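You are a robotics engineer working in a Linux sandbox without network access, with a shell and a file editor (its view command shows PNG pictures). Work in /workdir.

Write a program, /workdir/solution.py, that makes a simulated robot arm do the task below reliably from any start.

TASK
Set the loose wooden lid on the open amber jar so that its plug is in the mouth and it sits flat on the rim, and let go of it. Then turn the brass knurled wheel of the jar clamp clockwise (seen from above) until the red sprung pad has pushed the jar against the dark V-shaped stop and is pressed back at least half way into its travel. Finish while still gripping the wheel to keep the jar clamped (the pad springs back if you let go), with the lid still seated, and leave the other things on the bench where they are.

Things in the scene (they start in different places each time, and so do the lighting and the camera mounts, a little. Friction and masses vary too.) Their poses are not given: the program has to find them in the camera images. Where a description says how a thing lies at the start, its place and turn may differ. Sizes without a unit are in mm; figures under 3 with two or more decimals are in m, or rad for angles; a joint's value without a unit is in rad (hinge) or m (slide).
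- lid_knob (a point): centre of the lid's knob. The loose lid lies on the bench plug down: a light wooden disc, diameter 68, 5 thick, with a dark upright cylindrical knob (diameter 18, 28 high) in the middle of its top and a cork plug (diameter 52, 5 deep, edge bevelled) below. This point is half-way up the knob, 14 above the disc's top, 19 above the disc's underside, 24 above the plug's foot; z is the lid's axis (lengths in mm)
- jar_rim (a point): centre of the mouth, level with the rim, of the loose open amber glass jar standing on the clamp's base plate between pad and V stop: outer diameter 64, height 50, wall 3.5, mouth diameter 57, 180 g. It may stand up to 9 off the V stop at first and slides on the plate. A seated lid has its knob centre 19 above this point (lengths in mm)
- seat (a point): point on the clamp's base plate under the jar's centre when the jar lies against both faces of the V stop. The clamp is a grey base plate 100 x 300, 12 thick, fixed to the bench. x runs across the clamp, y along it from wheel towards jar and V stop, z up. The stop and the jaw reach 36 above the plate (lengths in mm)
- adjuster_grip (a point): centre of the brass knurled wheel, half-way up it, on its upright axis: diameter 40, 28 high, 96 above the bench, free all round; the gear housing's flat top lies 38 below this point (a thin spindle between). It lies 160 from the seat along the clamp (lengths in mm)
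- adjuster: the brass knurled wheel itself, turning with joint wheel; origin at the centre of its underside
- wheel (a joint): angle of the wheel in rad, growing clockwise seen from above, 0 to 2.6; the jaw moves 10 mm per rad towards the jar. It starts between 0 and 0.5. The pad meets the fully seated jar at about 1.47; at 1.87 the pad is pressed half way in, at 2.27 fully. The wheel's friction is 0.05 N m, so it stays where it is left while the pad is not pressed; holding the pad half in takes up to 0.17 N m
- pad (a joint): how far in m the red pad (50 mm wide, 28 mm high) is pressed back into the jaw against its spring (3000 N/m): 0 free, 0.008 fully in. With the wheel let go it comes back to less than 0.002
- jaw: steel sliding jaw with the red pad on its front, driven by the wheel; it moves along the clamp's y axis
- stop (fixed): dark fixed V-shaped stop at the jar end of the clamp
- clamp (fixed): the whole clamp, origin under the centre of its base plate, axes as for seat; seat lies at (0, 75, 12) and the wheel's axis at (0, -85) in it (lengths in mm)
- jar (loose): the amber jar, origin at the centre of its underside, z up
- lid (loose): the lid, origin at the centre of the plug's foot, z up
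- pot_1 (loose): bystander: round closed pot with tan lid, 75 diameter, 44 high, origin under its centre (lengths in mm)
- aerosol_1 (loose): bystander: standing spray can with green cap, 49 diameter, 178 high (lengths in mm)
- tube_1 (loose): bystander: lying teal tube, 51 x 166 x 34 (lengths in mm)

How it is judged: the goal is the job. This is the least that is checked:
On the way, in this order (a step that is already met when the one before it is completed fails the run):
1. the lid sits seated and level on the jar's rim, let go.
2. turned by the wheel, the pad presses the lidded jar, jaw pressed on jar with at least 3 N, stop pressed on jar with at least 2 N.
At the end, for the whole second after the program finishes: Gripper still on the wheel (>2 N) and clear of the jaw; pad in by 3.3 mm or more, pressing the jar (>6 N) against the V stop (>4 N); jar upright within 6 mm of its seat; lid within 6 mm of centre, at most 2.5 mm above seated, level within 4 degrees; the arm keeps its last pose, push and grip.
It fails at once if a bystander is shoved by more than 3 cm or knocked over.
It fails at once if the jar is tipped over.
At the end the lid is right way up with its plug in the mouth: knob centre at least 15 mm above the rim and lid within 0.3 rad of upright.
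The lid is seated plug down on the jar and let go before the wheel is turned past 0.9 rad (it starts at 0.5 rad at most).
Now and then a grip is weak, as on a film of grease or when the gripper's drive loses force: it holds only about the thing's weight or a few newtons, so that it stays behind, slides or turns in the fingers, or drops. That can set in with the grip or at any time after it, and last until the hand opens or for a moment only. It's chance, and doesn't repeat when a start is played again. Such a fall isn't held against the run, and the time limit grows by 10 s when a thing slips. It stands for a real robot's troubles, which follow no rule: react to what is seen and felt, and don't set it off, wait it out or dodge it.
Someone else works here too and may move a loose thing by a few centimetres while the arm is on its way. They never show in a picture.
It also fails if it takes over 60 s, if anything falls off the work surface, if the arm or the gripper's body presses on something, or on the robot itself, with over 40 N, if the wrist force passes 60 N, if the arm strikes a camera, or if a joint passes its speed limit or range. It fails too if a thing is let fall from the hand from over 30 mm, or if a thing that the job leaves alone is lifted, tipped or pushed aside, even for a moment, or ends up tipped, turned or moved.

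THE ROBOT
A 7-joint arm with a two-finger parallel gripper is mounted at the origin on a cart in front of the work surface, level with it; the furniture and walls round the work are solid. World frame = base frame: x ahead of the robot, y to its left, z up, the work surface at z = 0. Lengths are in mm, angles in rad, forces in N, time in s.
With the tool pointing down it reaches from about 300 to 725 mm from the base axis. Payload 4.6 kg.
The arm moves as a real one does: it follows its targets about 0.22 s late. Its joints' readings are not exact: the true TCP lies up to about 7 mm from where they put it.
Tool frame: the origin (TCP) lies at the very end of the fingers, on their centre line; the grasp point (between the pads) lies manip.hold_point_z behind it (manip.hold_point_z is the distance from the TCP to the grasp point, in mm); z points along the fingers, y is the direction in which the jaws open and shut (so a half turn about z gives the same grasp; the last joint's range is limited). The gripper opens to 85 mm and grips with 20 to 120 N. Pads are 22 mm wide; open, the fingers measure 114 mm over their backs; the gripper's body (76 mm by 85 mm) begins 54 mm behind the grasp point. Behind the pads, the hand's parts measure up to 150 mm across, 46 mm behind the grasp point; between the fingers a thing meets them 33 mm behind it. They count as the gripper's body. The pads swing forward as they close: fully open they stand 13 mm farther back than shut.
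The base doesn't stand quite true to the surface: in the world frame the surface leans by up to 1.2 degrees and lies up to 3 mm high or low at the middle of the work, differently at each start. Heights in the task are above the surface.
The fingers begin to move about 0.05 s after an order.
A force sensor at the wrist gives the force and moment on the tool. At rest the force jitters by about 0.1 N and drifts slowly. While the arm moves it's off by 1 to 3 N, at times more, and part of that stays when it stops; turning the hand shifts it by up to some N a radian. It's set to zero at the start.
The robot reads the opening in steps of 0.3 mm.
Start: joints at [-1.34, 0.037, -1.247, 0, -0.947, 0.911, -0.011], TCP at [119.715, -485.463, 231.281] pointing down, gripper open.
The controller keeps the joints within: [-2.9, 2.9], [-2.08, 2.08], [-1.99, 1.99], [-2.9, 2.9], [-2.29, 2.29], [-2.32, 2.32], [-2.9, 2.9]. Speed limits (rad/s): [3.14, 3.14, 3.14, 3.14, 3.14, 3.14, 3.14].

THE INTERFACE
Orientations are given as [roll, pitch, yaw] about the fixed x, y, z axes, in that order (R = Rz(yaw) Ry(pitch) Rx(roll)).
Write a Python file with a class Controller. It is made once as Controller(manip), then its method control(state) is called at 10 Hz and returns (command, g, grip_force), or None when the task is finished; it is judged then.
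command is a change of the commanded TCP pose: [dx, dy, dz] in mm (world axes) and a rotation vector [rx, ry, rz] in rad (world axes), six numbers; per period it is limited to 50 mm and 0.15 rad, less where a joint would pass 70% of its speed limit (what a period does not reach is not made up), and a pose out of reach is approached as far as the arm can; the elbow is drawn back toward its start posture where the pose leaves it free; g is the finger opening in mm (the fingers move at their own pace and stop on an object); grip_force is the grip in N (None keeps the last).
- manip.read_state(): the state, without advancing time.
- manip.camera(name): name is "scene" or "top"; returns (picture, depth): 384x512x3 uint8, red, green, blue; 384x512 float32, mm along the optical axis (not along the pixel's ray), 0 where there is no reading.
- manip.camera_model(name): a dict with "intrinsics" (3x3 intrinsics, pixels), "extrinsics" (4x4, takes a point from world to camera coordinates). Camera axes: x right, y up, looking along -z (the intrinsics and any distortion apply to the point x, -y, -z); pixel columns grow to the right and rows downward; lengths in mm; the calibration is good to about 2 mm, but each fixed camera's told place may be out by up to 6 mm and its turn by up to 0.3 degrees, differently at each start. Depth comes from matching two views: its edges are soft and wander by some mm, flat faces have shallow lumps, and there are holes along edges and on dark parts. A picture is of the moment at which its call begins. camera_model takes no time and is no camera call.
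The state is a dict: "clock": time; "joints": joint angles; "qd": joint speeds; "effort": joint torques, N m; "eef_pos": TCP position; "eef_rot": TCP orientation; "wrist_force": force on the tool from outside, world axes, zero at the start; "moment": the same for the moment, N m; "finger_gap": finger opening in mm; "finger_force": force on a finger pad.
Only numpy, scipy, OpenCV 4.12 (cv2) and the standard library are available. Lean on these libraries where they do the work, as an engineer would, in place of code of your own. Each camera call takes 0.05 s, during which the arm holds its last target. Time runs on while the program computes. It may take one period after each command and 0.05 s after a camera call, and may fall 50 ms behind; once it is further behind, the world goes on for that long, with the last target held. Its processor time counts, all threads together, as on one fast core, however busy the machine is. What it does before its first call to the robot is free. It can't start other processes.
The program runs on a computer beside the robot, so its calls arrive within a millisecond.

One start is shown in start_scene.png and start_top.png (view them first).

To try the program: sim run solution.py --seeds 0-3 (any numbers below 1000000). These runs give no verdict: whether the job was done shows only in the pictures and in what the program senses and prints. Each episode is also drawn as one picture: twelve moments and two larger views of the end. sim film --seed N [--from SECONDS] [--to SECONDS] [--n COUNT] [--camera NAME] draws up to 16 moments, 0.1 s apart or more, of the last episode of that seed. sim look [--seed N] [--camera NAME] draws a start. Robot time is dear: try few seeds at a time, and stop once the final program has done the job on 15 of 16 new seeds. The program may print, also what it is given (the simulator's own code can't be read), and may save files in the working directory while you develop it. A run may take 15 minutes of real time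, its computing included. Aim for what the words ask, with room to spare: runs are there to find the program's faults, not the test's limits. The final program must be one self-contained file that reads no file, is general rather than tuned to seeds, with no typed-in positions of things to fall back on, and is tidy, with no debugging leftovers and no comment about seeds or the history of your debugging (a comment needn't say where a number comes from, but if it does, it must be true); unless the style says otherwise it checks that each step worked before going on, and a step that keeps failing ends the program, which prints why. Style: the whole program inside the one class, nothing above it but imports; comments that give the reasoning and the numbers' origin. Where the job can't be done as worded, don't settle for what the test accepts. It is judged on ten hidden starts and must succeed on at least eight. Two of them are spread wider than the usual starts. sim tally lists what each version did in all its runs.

View /workdir/start_scene.png

View /workdir/start_top.png

```bash
cd /workdir; ls -la; sim --help; sim run --help; sim film --help; sim look --help; nproc; python3 -c "import numpy, scipy, cv2; print(numpy.__version__, scipy.__version__, cv2.__version__)"
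```

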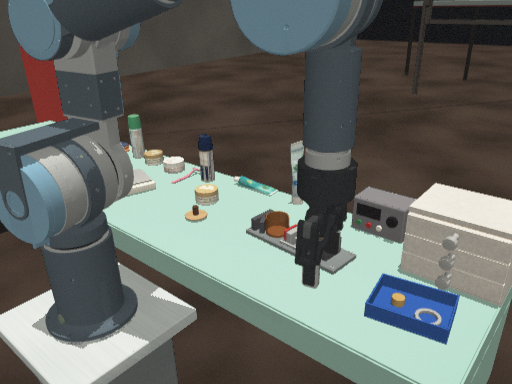

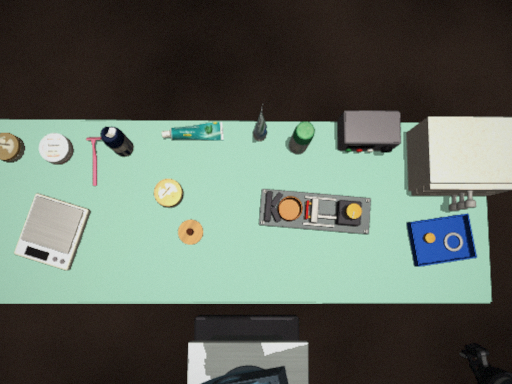

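```text
total 596
drwxr-xr-x  3 agent agent   4096 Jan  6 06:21 .
drwxr-xr-x 23 root  root    4096 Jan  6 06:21 ..
drwxr-xr-x  2 agent agent   4096 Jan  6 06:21 pics
-rw-r--r--  1 agent agent 299177 Jan  1  1970 start_scene.png
-rw-r--r--  1 agent agent 293484 Jan  1  1970 start_top.png
usage: sim [-h] {run,look,film,tally} ...

positional arguments:
  {run,look,film,tally}

options:
  -h, --help            show this help message and exit
usage: sim run [-h] [--seeds SEEDS] [--film] program

positional arguments:
  program

options:
  -h, --help     show this help message and exit
  --seeds SEEDS
  --film
usage: sim film [-h] [--seed SEED] [--from START] [--to STOP] [--n N]
                [--camera CAMERA]

options:
  -h, --help       show this help message and exit
  --seed SEED
  --from START
  --to STOP
  --n N
  --camera CAMERA
usage: sim look [-h] [--seed SEED] [--camera CAMERA]

options:
  -h, --help       show this help message and exit
  --seed SEED
  --camera CAMERA
4
2.3.5 1.16.1 4.12.0
```

```bash
cd /workdir; mkdir -p data; cat > probe.py <<'E'
import numpy as np, pickle, time, os
class Controller:
    def __init__(s, manip):
        s.m=manip
    def control(s, st):
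        d={'state':st}
        print([a for a in dir(s.m) if not a.startswith('_')], s.m.hold_point_z)
        for c in ('top','scene'):
            d[c]=[s.m.camera(c) for i in range(4)]
            d[c+'_model']=s.m.camera_model(c)
        n=len(os.listdir('data'))
        pickle.dump(d,open('data/p%02d.pkl'%n,'wb'))
        if n==0:
            print(st); print(d['top_model'], d['scene_model'])
        return None
E
time sim run probe.py --seeds 0-7; ls data pics
```

```text
seed 0: ran (1.7 s)
  peaks (forces smoothed over 0.04 s; joint_speed as a share of its limit): {'wrist_N': 0.04, 'joint_speed': 0.0}
  printed:
    ['Unreachable', 'camera', 'camera_model', 'hold_point_z', 'read_state'] 18.700000000000003
seed 1: ran (1.7 s)
  peaks (forces smoothed over 0.04 s; joint_speed as a share of its limit): {'wrist_N': 0.03, 'joint_speed': 0.0}
  printed:
    ['Unreachable', 'camera', 'camera_model', 'hold_point_z', 'read_state'] 18.700000000000003
    {'clock': 0.0, 'joints': array([-1.34030527e+00,  3.71269158e-02, -1.24721028e+00,  5.05013564e-05,
           -9.47185064e-01,  9.10699386e-01, -1.13027830e-02]), 'qd': array([-0.00100471, -0.00101944,  0.00142138,  0.00096624,  0.00071914,
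            0.00078919,  0.00057284]), 'effort': array([ 9.29615813e-01, -5.57279032e+01,  4.82619206e+01, -2.76857064e+00,
            5.26047211e+00,  5.68813043e-02,  2.34708190e-02]), 'eef_pos': array([ 119.69045394, -485.26552704,  231.04473856]), 'eef_rot': array([-3.14153713e+00,  6.28401573e-04, -1.32902209e+00]), 'wrist_force': array([0., 0., 0.]), 'moment': array([ 0.00446891, -0.01022465,  0.00302507]), 'finger_force': 0.0, 'finger_gap': 85.43999999999998}
    {'intrinsics': array([[518.51233985,   0.        , 255.8135441 ],
           [  0.        , 518.51233985, 193.16475951],
           [  0.        ,   0.        ,   1.        ]]), 'extrinsics': array([[-1.91564319e-02, -9.99795988e-01,  6.40415722e-03,
             8.14618415e+00],
           [ 9.97485295e-01, -1.86742212e-02,  6.83692884e-02,
            -5.22932074e+02],
           [-6.82357476e-02,  7.69776428e-03,  9.97639528e-01,
            -1.35913373e+03],
           [ 0.00000000e+00,  0.00000000e+00,  0.00000000e+00,
             1.00000000e+00]])} {'intrinsics': array([[431.68068874,   0.        , 253.43690815],
           [  0.        , 431.68068874, 195.24176203],
           [  0.        ,   0.        ,   1.        ]]), 'extrinsics': array([[ 6.45516544e-01, -7.63622917e-01, -1.37270426e-02,
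            -3.52289262e+02],
           [ 3.23862501e-01,  2.57406235e-01,  9.10414801e-01,
            -2.56367357e+02],
           [-6.91680180e-01, -5.92133491e-01,  4.13468811e-01,
            -8.94676764e+02],
           [ 0.00000000e+00,  0.00000000e+00,  0.00000000e+00,
             1.00000000e+00]])}
seed 2: ran (1.7 s)
  peaks (forces smoothed over 0.04 s; joint_speed as a share of its limit): {'wrist_N': 0.04, 'joint_speed': 0.0}
  printed:
    ['Unreachable', 'camera', 'camera_model', 'hold_point_z', 'read_state'] 18.700000000000003
seed 3: ran (1.7 s)
  peaks (forces smoothed over 0.04 s; joint_speed as a share of its limit): {'wrist_N': 0.03, 'joint_speed': 0.0}
  printed:
    ['Unreachable', 'camera', 'camera_model', 'hold_point_z', 'read_state'] 18.700000000000003
seed 4: ran (1.7 s)
  peaks (forces smoothed over 0.04 s; joint_speed as a share of its limit): {'wrist_N': 0.05, 'joint_speed': 0.0}
  printed:
    ['Unreachable', 'camera', 'camera_model', 'hold_point_z', 'read_state'] 18.700000000000003
seed 5: ran (1.7 s)
  peaks (forces smoothed over 0.04 s; joint_speed as a share of its limit): {'wrist_N': 0.04, 'joint_speed': 0.0}
  printed:
    ['Unreachable', 'camera', 'camera_model', 'hold_point_z', 'read_state'] 18.700000000000003
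seed 6: ran (1.7 s)
  peaks (forces smoothed over 0.04 s; joint_speed as a share of its limit): {'wrist_N': 0.04, 'joint_speed': 0.0}
  printed:
    ['Unreachable', 'camera', 'camera_model', 'hold_point_z', 'read_state'] 18.700000000000003
seed 7: ran (1.7 s)
  peaks (forces smoothed over 0.04 s; joint_speed as a share of its limit): {'wrist_N': 0.03, 'joint_speed': 0.0}
  printed:
    ['Unreachable', 'camera', 'camera_model', 'hold_point_z', 'read_state'] 18.700000000000003
8 run
data:
p00.pkl
p01.pkl
p02.pkl
p03.pkl
p04.pkl
p05.pkl
p06.pkl
p07.pkl

pics:

real	0m52.404s
user	0m0.073s
sys	0m0.014s
```

```bash
cd /workdir; cat > v.py <<'E'
import pickle,numpy as np,cv2
ims=[];sc=[]
for i in range(8):
    d=pickle.load(open('data/p%02d.pkl'%i,'rb'))
    ims.append(d['top'][0][0][:,:,::-1]); sc.append(d['scene'][0][0][:,:,::-1])
    for c in('top','scene'):
        m=d[c+'_model'];print(c,np.linalg.inv(m['extrinsics'])[:3,3].round(), m['intrinsics'][0,0],list(m.keys()))
g=lambda l:np.vstack([np.hstack(l[i:i+3]) for i in (0,3,6)])
ims.append(ims[0]*0);sc.append(ims[0]*0)
cv2.imwrite('a.png',g(ims));cv2.imwrite('b.png',g(sc))
E
python3 v.py
```

View /workdir/a.png

View /workdir/b.png

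```text
top [ 429.    9. 1392.] 518.5123398542013 ['intrinsics', 'extrinsics']
scene [-308. -733.  598.] 431.6806887390349 ['intrinsics', 'extrinsics']
top [ 387.  -20. 1417.] 518.5123398542013 ['intrinsics', 'extrinsics']
scene [-341. -760.  575.] 431.6806887390349 ['intrinsics', 'extrinsics']
top [ 407.    2. 1397.] 518.5123398542013 ['intrinsics', 'extrinsics']
scene [-334. -758.  576.] 431.6806887390349 ['intrinsics', 'extrinsics']
top [ 380.   -9. 1408.] 518.5123398542013 ['intrinsics', 'extrinsics']
scene [-341. -744.  570.] 431.6806887390349 ['intrinsics', 'extrinsics']
top [ 383.  -19. 1415.] 518.5123398542013 ['intrinsics', 'extrinsics']
scene [-327. -734.  569.] 431.6806887390349 ['intrinsics', 'extrinsics']
top [ 425.   10. 1391.] 518.5123398542013 ['intrinsics', 'extrinsics']
scene [-316. -727.  621.] 431.6806887390349 ['intrinsics', 'extrinsics']
top [ 411.  -18. 1422.] 518.5123398542013 ['intrinsics', 'extrinsics']
scene [-308. -726.  618.] 431.6806887390349 ['intrinsics', 'extrinsics']
top [ 394.   -6. 1387.] 518.5123398542013 ['intrinsics', 'extrinsics']
scene [-354. -754.  559.] 431.6806887390349 ['intrinsics', 'extrinsics']
```

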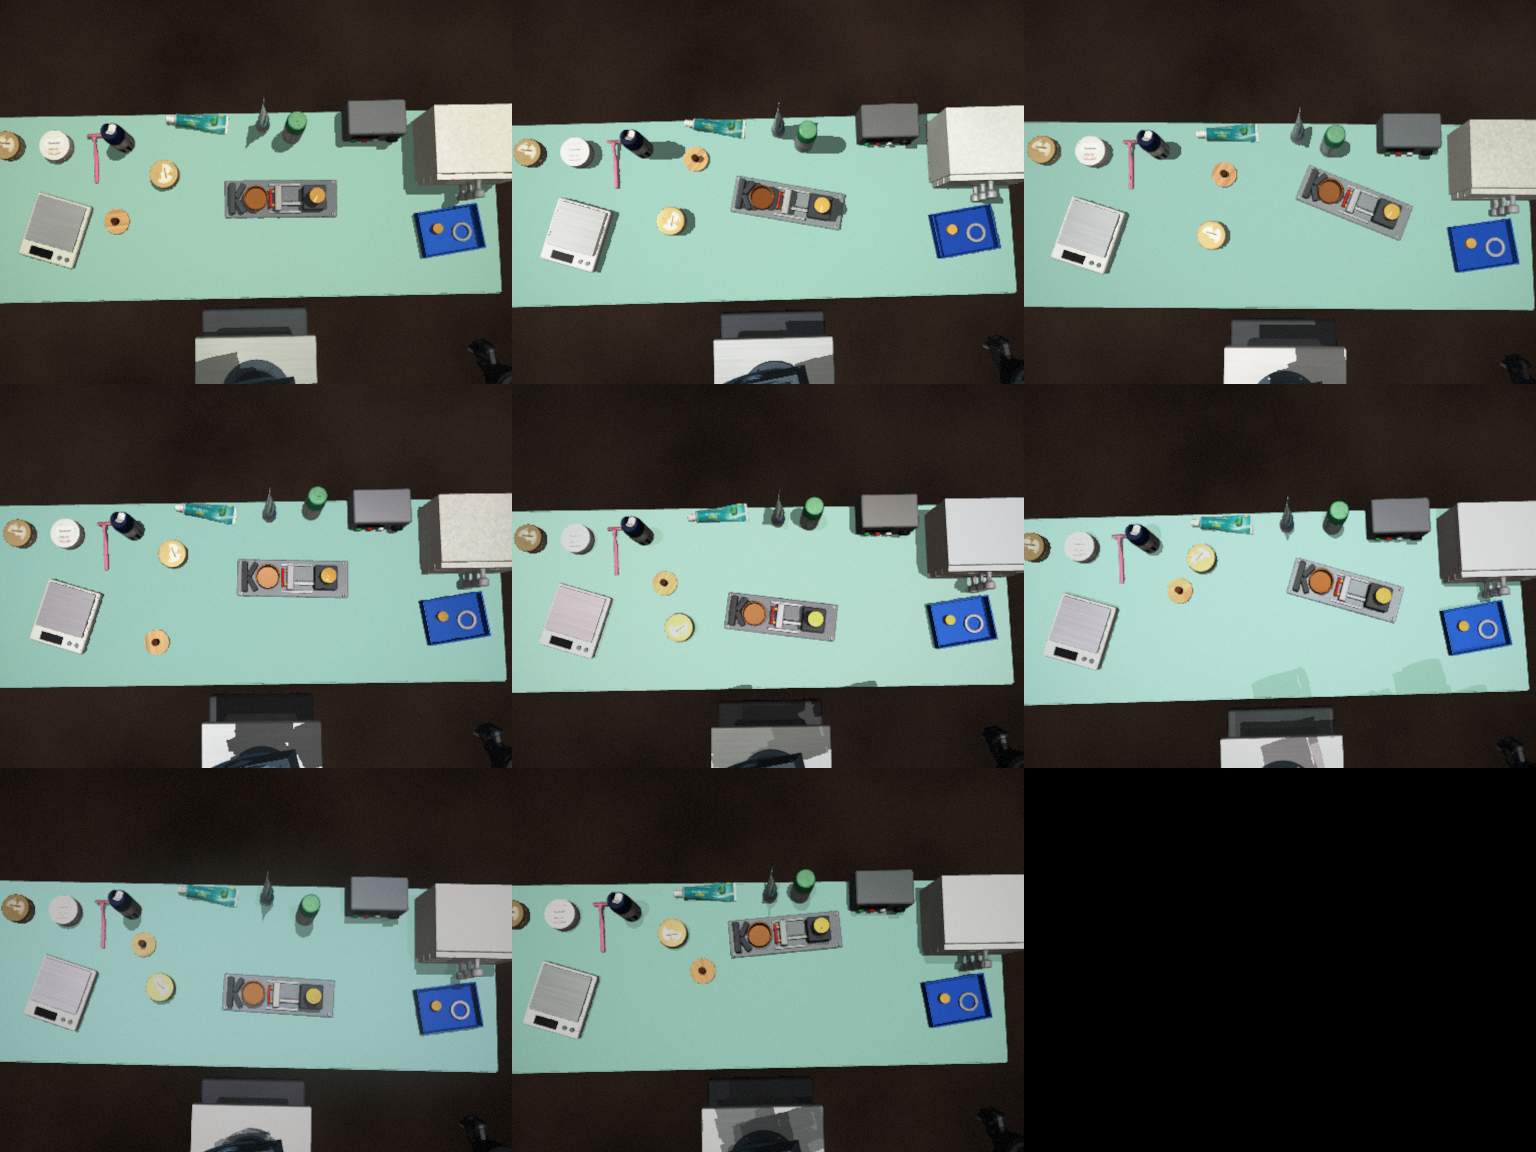

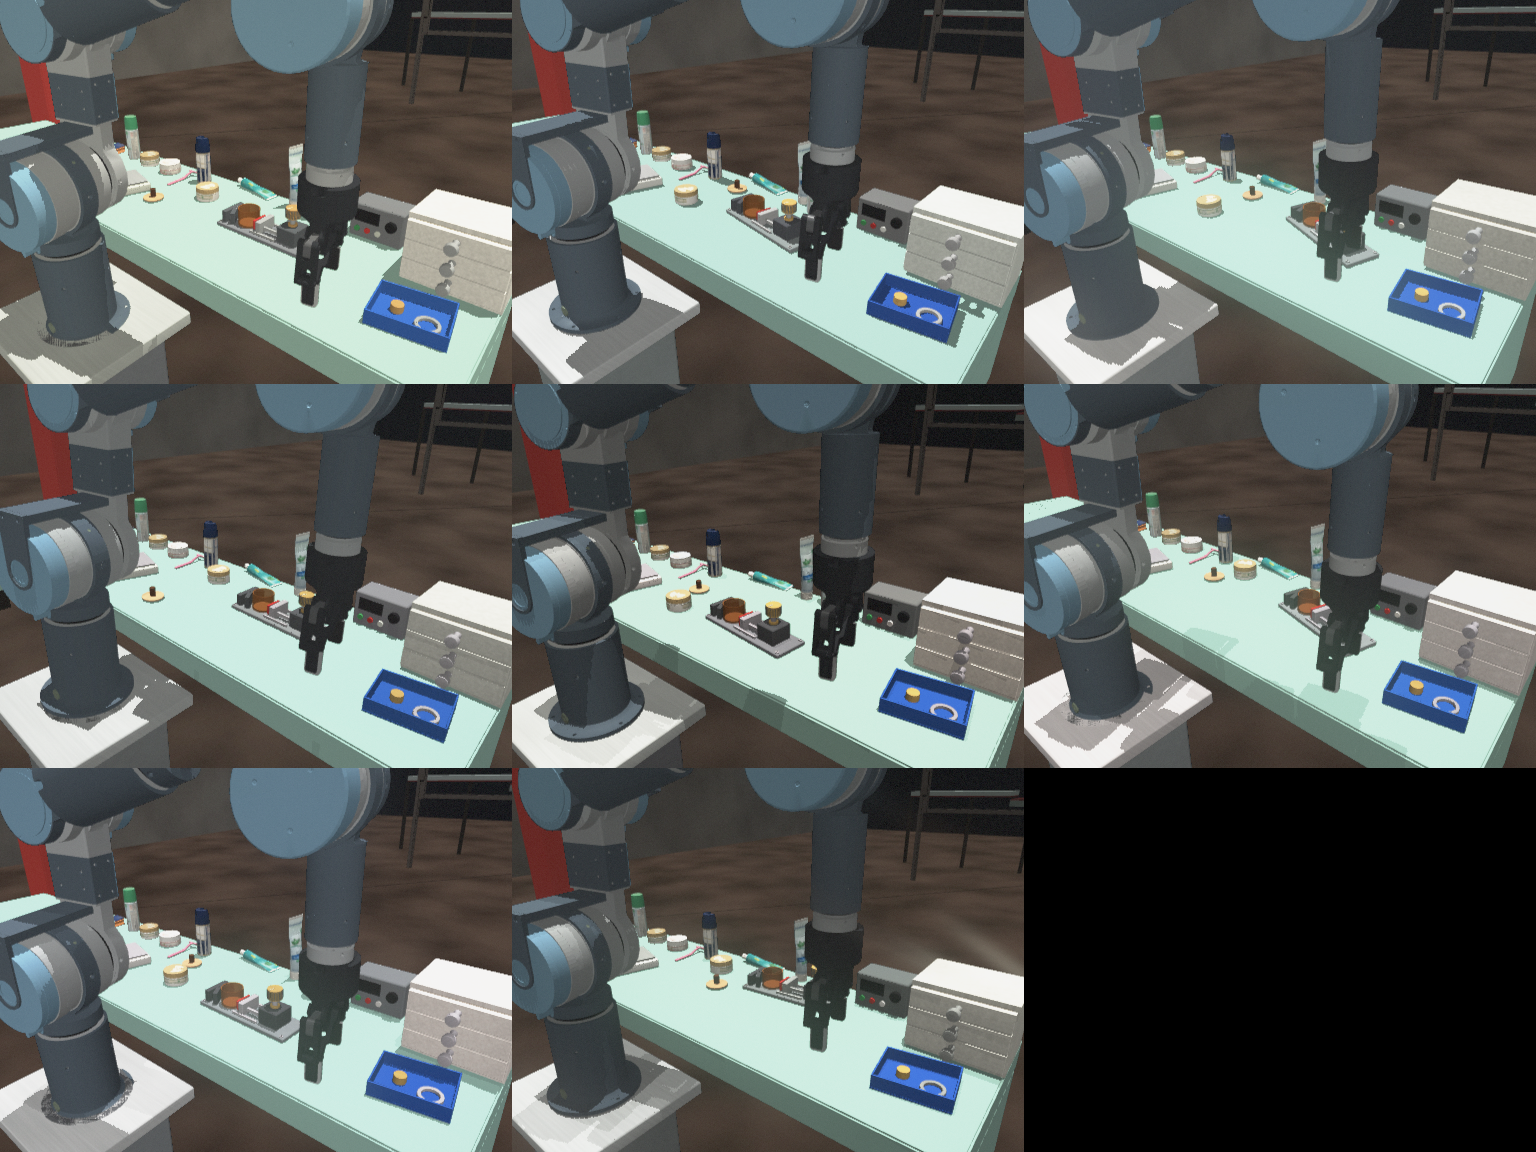

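```bash
cd /workdir; cat > lib.py <<'E'
import pickle,numpy as np,cv2
def cloud(dep,m):
    K=m['intrinsics'];T=np.linalg.inv(m['extrinsics'])
    v,u=np.mgrid[:384,:512]
    P=np.stack([(u-K[0,2])/K[0,0]*dep,-(v-K[1,2])/K[1,1]*dep,-dep],-1)
    return P@T[:3,:3].T+T[:3,3]
def load(i): return pickle.load(open('data/p%02d.pkl'%i,'rb'))
E
cat > v.py <<'E'
from lib import *
rows=[]
for i in (0,2,7):
    d=load(i);im,dep=d['top'][0]
    P=cloud(dep,d['top_model']);z=P[...,2]
    h=cv2.applyColorMap(np.clip((z+15)*2,0,255).astype(np.uint8),cv2.COLORMAP_TURBO);h[dep==0]=0
    sl=np.s_[130:250,95:400]
    rows+= [cv2.resize(x[sl],None,fx=5,fy=5,interpolation=cv2.INTER_NEAREST) for x in (im[:,:,::-1],h)]
    D=np.array([x[1] for x in d['top']]); print(np.std(D[:,240:280,200:400],0).mean(), np.std(z[240:280,200:400]), z[240:280,200:400].mean())
    I=np.array([x[0] for x in d['top']]).astype(float); print(np.std(I[:,240:280,200:400],0).mean())
cv2.imwrite('a.png',np.vstack(rows[:2]));cv2.imwrite('b.png',np.vstack(rows[2:4]));cv2.imwrite('c.png',np.vstack(rows[4:]))
E
python3 v.py
```

View /workdir/a.png

View /workdir/b.png

```text
11.720666 82.21978488067465 5.64875425658835
1.2565049599253546
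11.4976015 77.98655527161355 6.011276727387592
1.2544771084922484
12.240246 102.10446154620868 -0.9046171111506313
1.3204672246100604
```

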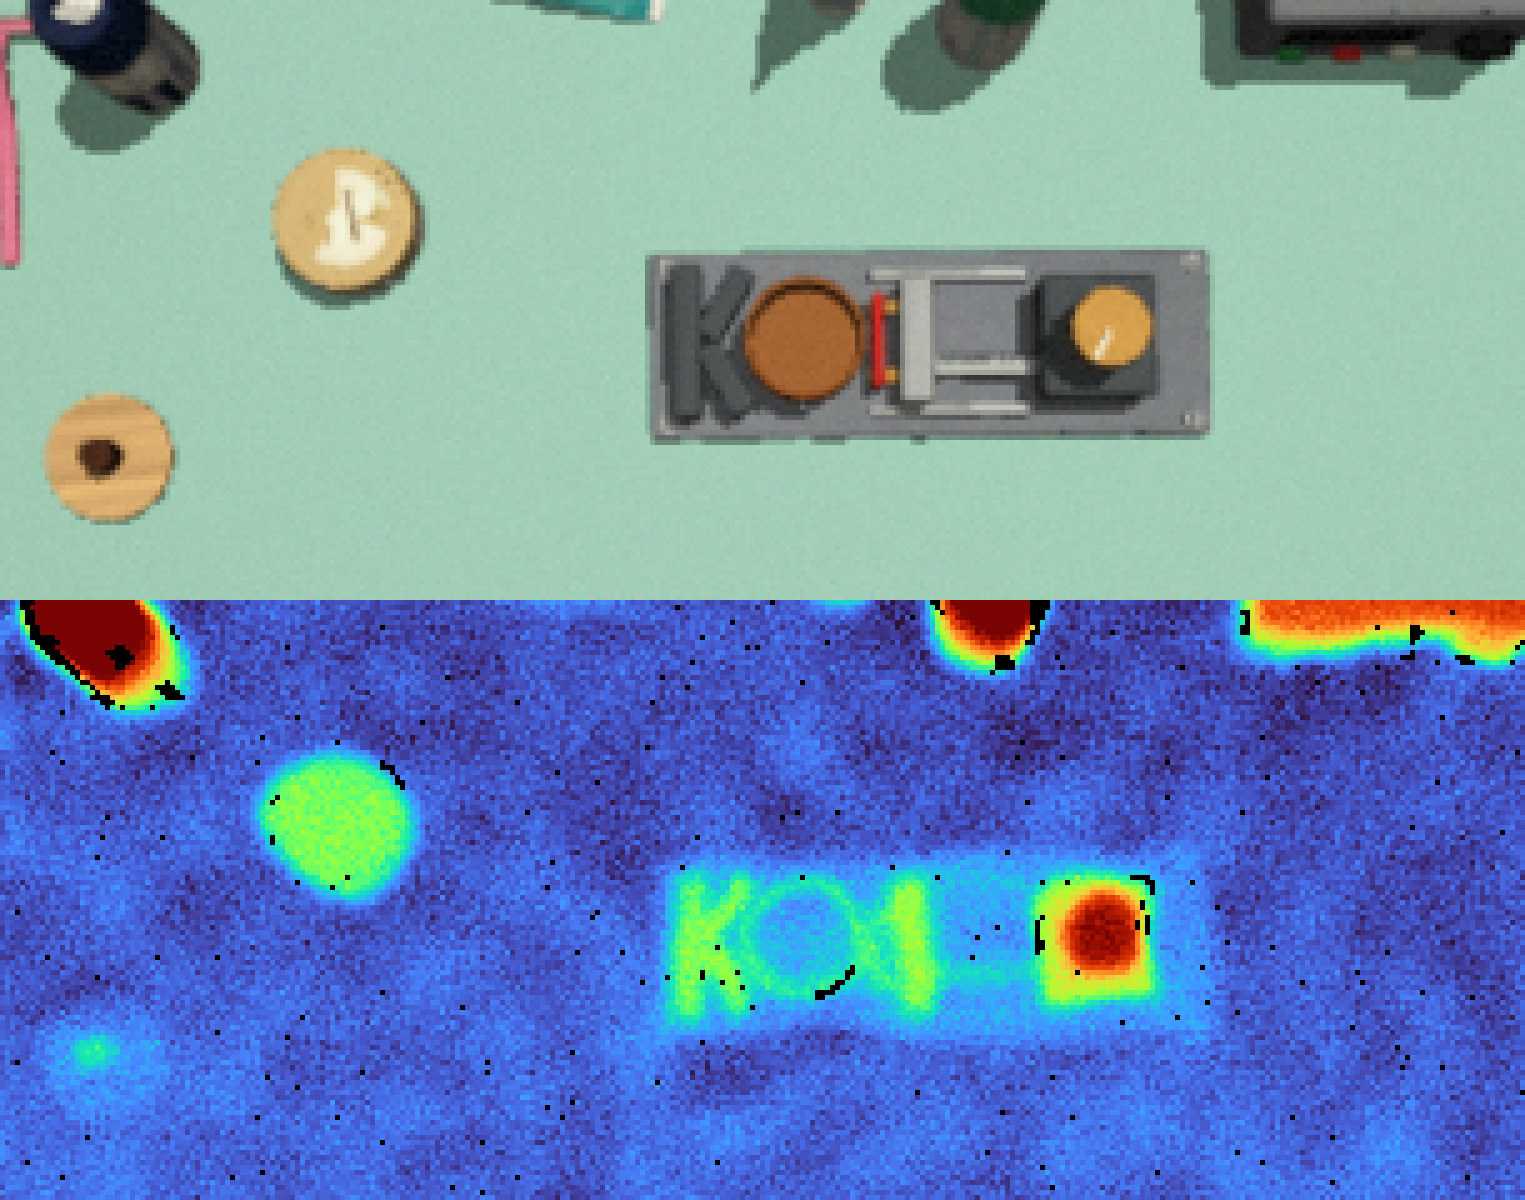

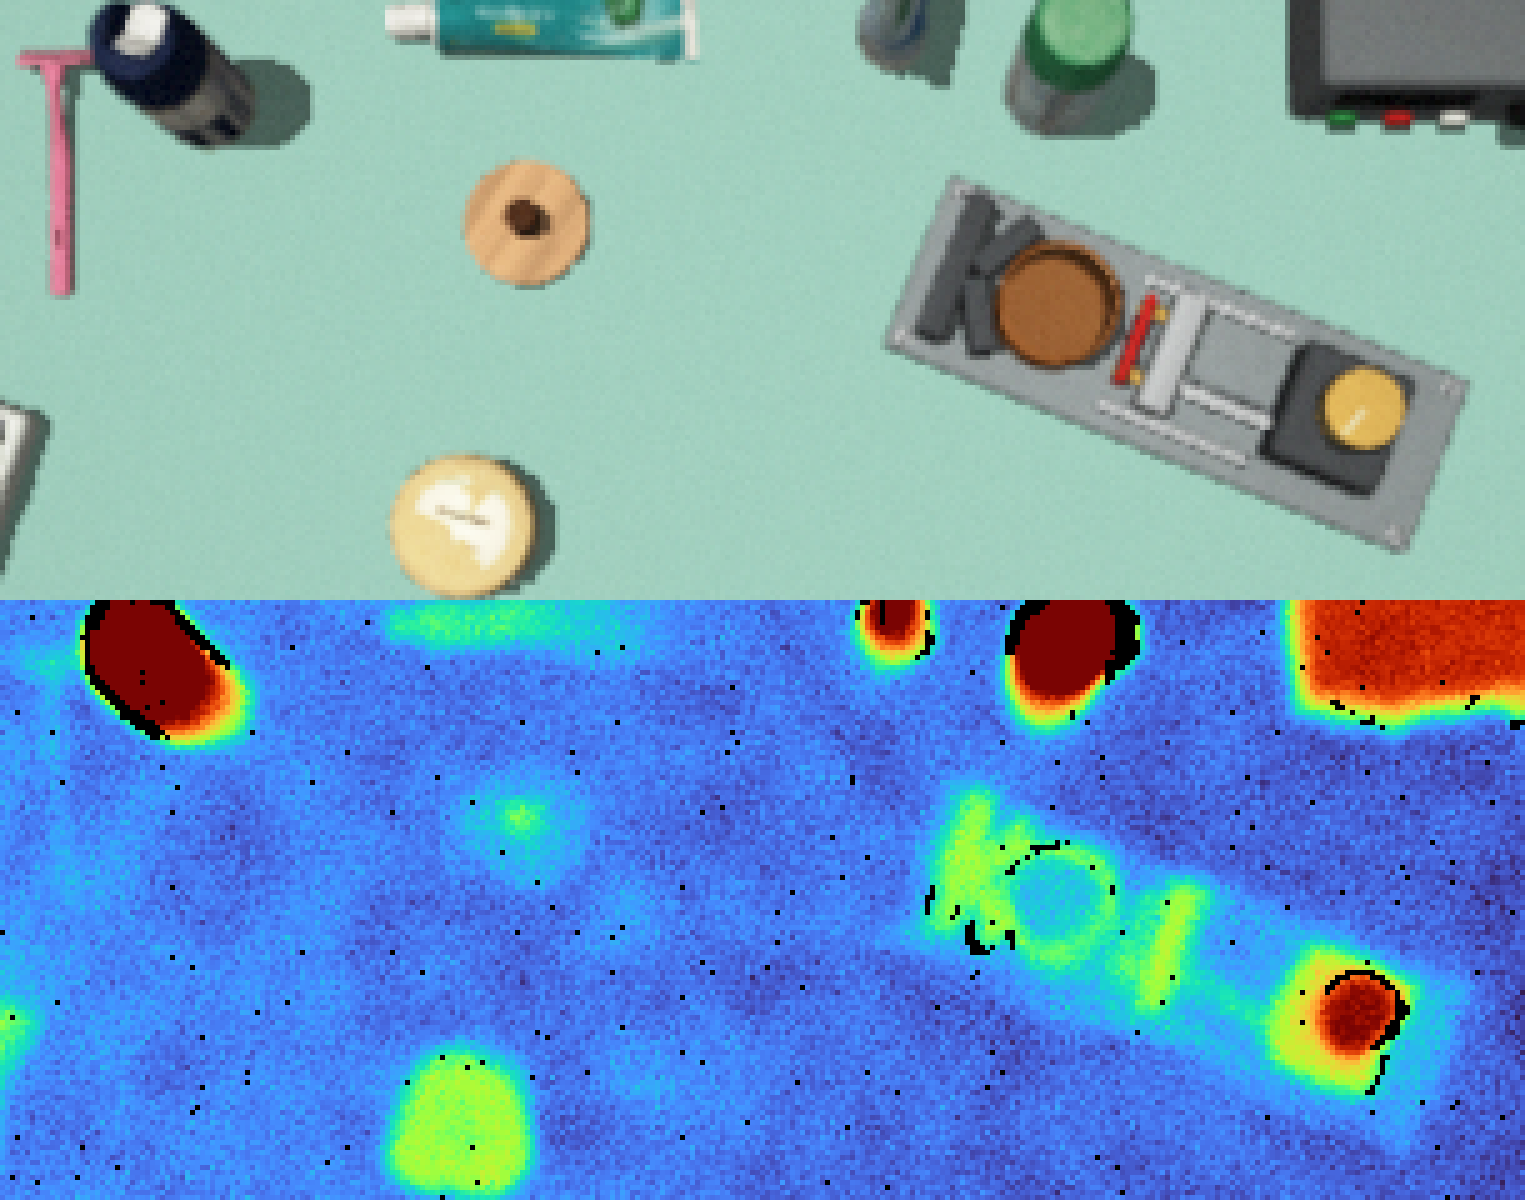

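```bash
cd /workdir; cat > per.py <<'E'
from lib import *
import time
from scipy import ndimage as ni
def plane(P,dep):
    p=P[::4,::4][dep[::4,::4]>0]; p=p[(abs(p[:,2])<30)&(p[:,0]>300)&(abs(p[:,1])<600)]
    A=np.c_[p[:,:2],np.ones(len(p))];k=np.ones(len(p),bool)
    for t in (12,8,6,6):
        c=np.linalg.lstsq(A[k],p[k,2],rcond=None)[0];k=abs(A@c-p[:,2])<t
    return c
if __name__=='__main__':
  tiles=[]
  for i in range(8):
    d=load(i);im,dep=d['top'][0];P=cloud(dep,d['top_model']);c=plane(P,dep)
    Ps=cloud(d['scene'][0][1],d['scene_model']);c2=plane(Ps,d['scene'][0][1])
    print(i,np.degrees(c[:2]).round(2),(c@[520,0,1]).round(1),'scene',np.degrees(c2[:2]).round(2),(c2@[520,0,1]).round(1))
    f=im.astype(float);w=(f[...,0]-f[...,2])/(f.sum(2)+30)
    h=P[...,2]-P[...,:2]@c[:2]-c[2]
    n,L,S,C=cv2.connectedComponentsWithStats((w>0.1).astype(np.uint8))
    row=[]
    for k in range(1,n):
        m=(L==k)&(dep>0)
        if S[k,4]>60 and m.sum()>20 and np.median(h[m])>-20 and np.median(P[m][:,0])>250:
            p=np.median(P[m],0)
            if abs(p[1])<450:print('   ',S[k,2:],p.round(),np.median(h[m]).round(),np.median(im[m],0),np.median(w[m]).round(2))
    tiles.append(np.clip(w[110:280,90:400]*500+60,0,255).astype(np.uint8))
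  cv2.imwrite('a.png',cv2.resize(np.vstack([np.hstack(tiles[i:i+2]) for i in (0,2,4,6)]),None,fx=2,fy=2))
E
python3 per.py
```

View /workdir/a.png

```text
0 [-1.01  0.13] -1.6 scene [-0.48 -0.04] -1.7
    [ 15  49 201] [632. 428.   2.] 4.0 [206. 115. 132.] 0.16
    [ 29  28 475] [576. 245.  39.] 41.0 [215. 184. 121.] 0.17
    [ 32  25 592] [513.  -5.  23.] 25.0 [163.  98.  50.] 0.33
    [ 18  17 224] [ 510. -153.  100.] 102.0 [212. 158.  76.] 0.28
    [ 26  25 506] [456. 369.   7.] 7.0 [210. 168. 107.] 0.2
1 [0.46 0.88] -3.7 scene [0.66 0.96] -1.0
    [ 14  48 153] [647. 422.   9.] 5.0 [208.  115.  137.5] 0.14
    [ 24  24 461] [643. 199.  11.] 10.0 [228. 187. 126.] 0.18
    [ 25  24 491] [534.  21.  19.] 22.0 [143.  82.  37.] 0.36
    [ 8 19 74] [521. -26.  27.] 31.0 [153.  61.  47.] 0.35
    [ 17  16 218] [ 500. -133.   98.] 104.0 [237. 195.  96.] 0.25
    [ 29  28 425] [478. 267.  40.] 40.0 [236.  214.  148.5] 0.14
2 [-0.    0.58] 3.6 scene [0.08 0.71] 9.7
    [ 14  49 170] [644. 421.  13.] 5.0 [205. 118. 140.] 0.14
    [ 25  25 478] [608. 166.  16.] 10.0 [217. 171. 121.] 0.18
    [ 26  26 520] [ 564. -118.   29.] 27.0 [154.  97.  51.] 0.31
    [12 18 83] [ 546. -159.   33.] 31.0 [166.  55.  51.] 0.31
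    [ 19  17 237] [ 503. -261.  106.] 105.0 [222. 181.  90.] 0.25
    [ 29  29 442] [440. 196.  45.] 40.0 [236. 214. 151.] 0.13
3 [1.14 0.02] 2.7 scene [1.69 0.05] -4.6
    [ 13  48 175] [633. 414.  11.] 6.0 [205. 117. 143.] 0.13
    [ 29  28 422] [600. 233.  46.] 42.0 [231. 206. 146.] 0.14
    [ 24  25 473] [541. -29.  25.] 22.0 [216. 159. 109.] 0.21
    [ 17  17 215] [ 529. -179.  107.] 104.0 [215. 170.  84.] 0.26
    [ 25  25 485] [366. 271.  10.] 10.0 [225. 185. 131.] 0.16
4 [-0.07  0.88] -5.1 scene [0.09 0.77] -2.7
    [13 47 84] [663. 420.   5.] 4.0 [184. 108. 128.] 0.12
    [ 24  24 452] [538. 281.  10.] 11.0 [216. 195. 132.] 0.14
    [ 24  25 478] [451.  41.  20.] 24.0 [195. 134.  82.] 0.25
    [ 8 19 75] [445. -12.  21.] 26.0 [179.  56.  52.] 0.31
    [ 17  16 217] [ 431. -119.   98.] 105.0 [218. 219. 106.] 0.19
    [ 29  29 293] [428. 243.  41.] 43.0 [216. 215. 147.] 0.11
5 [-0.83 -0.23] 1.6 scene [-0.49 -0.36] 5.1
    [ 29  29 350] [611. 199.  39.] 40.0 [220. 216. 150.] 0.11
    [ 25  26 500] [ 548. -114.   25.] 24.0 [193. 123.  67.] 0.3
    [10 19 77] [ 532. -157.   30.] 28.0 [180.   59.   50.5] 0.34
    [ 25  24 473] [535. 260.  11.] 11.0 [219. 192. 132.] 0.15
    [ 18  17 230] [ 500. -259.  106.] 103.0 [218. 193.  91.] 0.23
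6 [-0.6  -0.01] -2.7 scene [-0.48  0.07] 6.9
    [ 24  24 426] [577. 303.   7.] 10.0 [193. 175. 125.] 0.13
    [ 24  24 462] [452.  -1.  19.] 21.0 [176. 121.  80.] 0.23
    [ 7 19 62] [455. -44.  28.] 30.0 [166.  77.  70.] 0.26
    [ 16  16 199] [ 442. -156.  104.] 106.0 [192. 175.  95.] 0.19
7 [0.99 0.99] -2.5 scene [0.85 0.86] -1.3
    [ 15  49 189] [639. 422.  11.] 4.0 [183. 106. 127.] 0.12
    [ 17  18 226] [ 613. -155.  104.] 107.0 [202. 187.  89.] 0.22
    [ 29  29 453] [615. 224.  42.] 39.0 [203. 184. 126.] 0.14
    [ 25  26 513] [609.   1.  21.] 22.0 [167.  108.   62.5] 0.28
    [ 7 20 75] [605. -44.  26.] 28.0 [161.  48.  39.] 0.36
    [ 25  25 491] [511. 152.  10.] 10.0 [201. 161. 106.] 0.19
```

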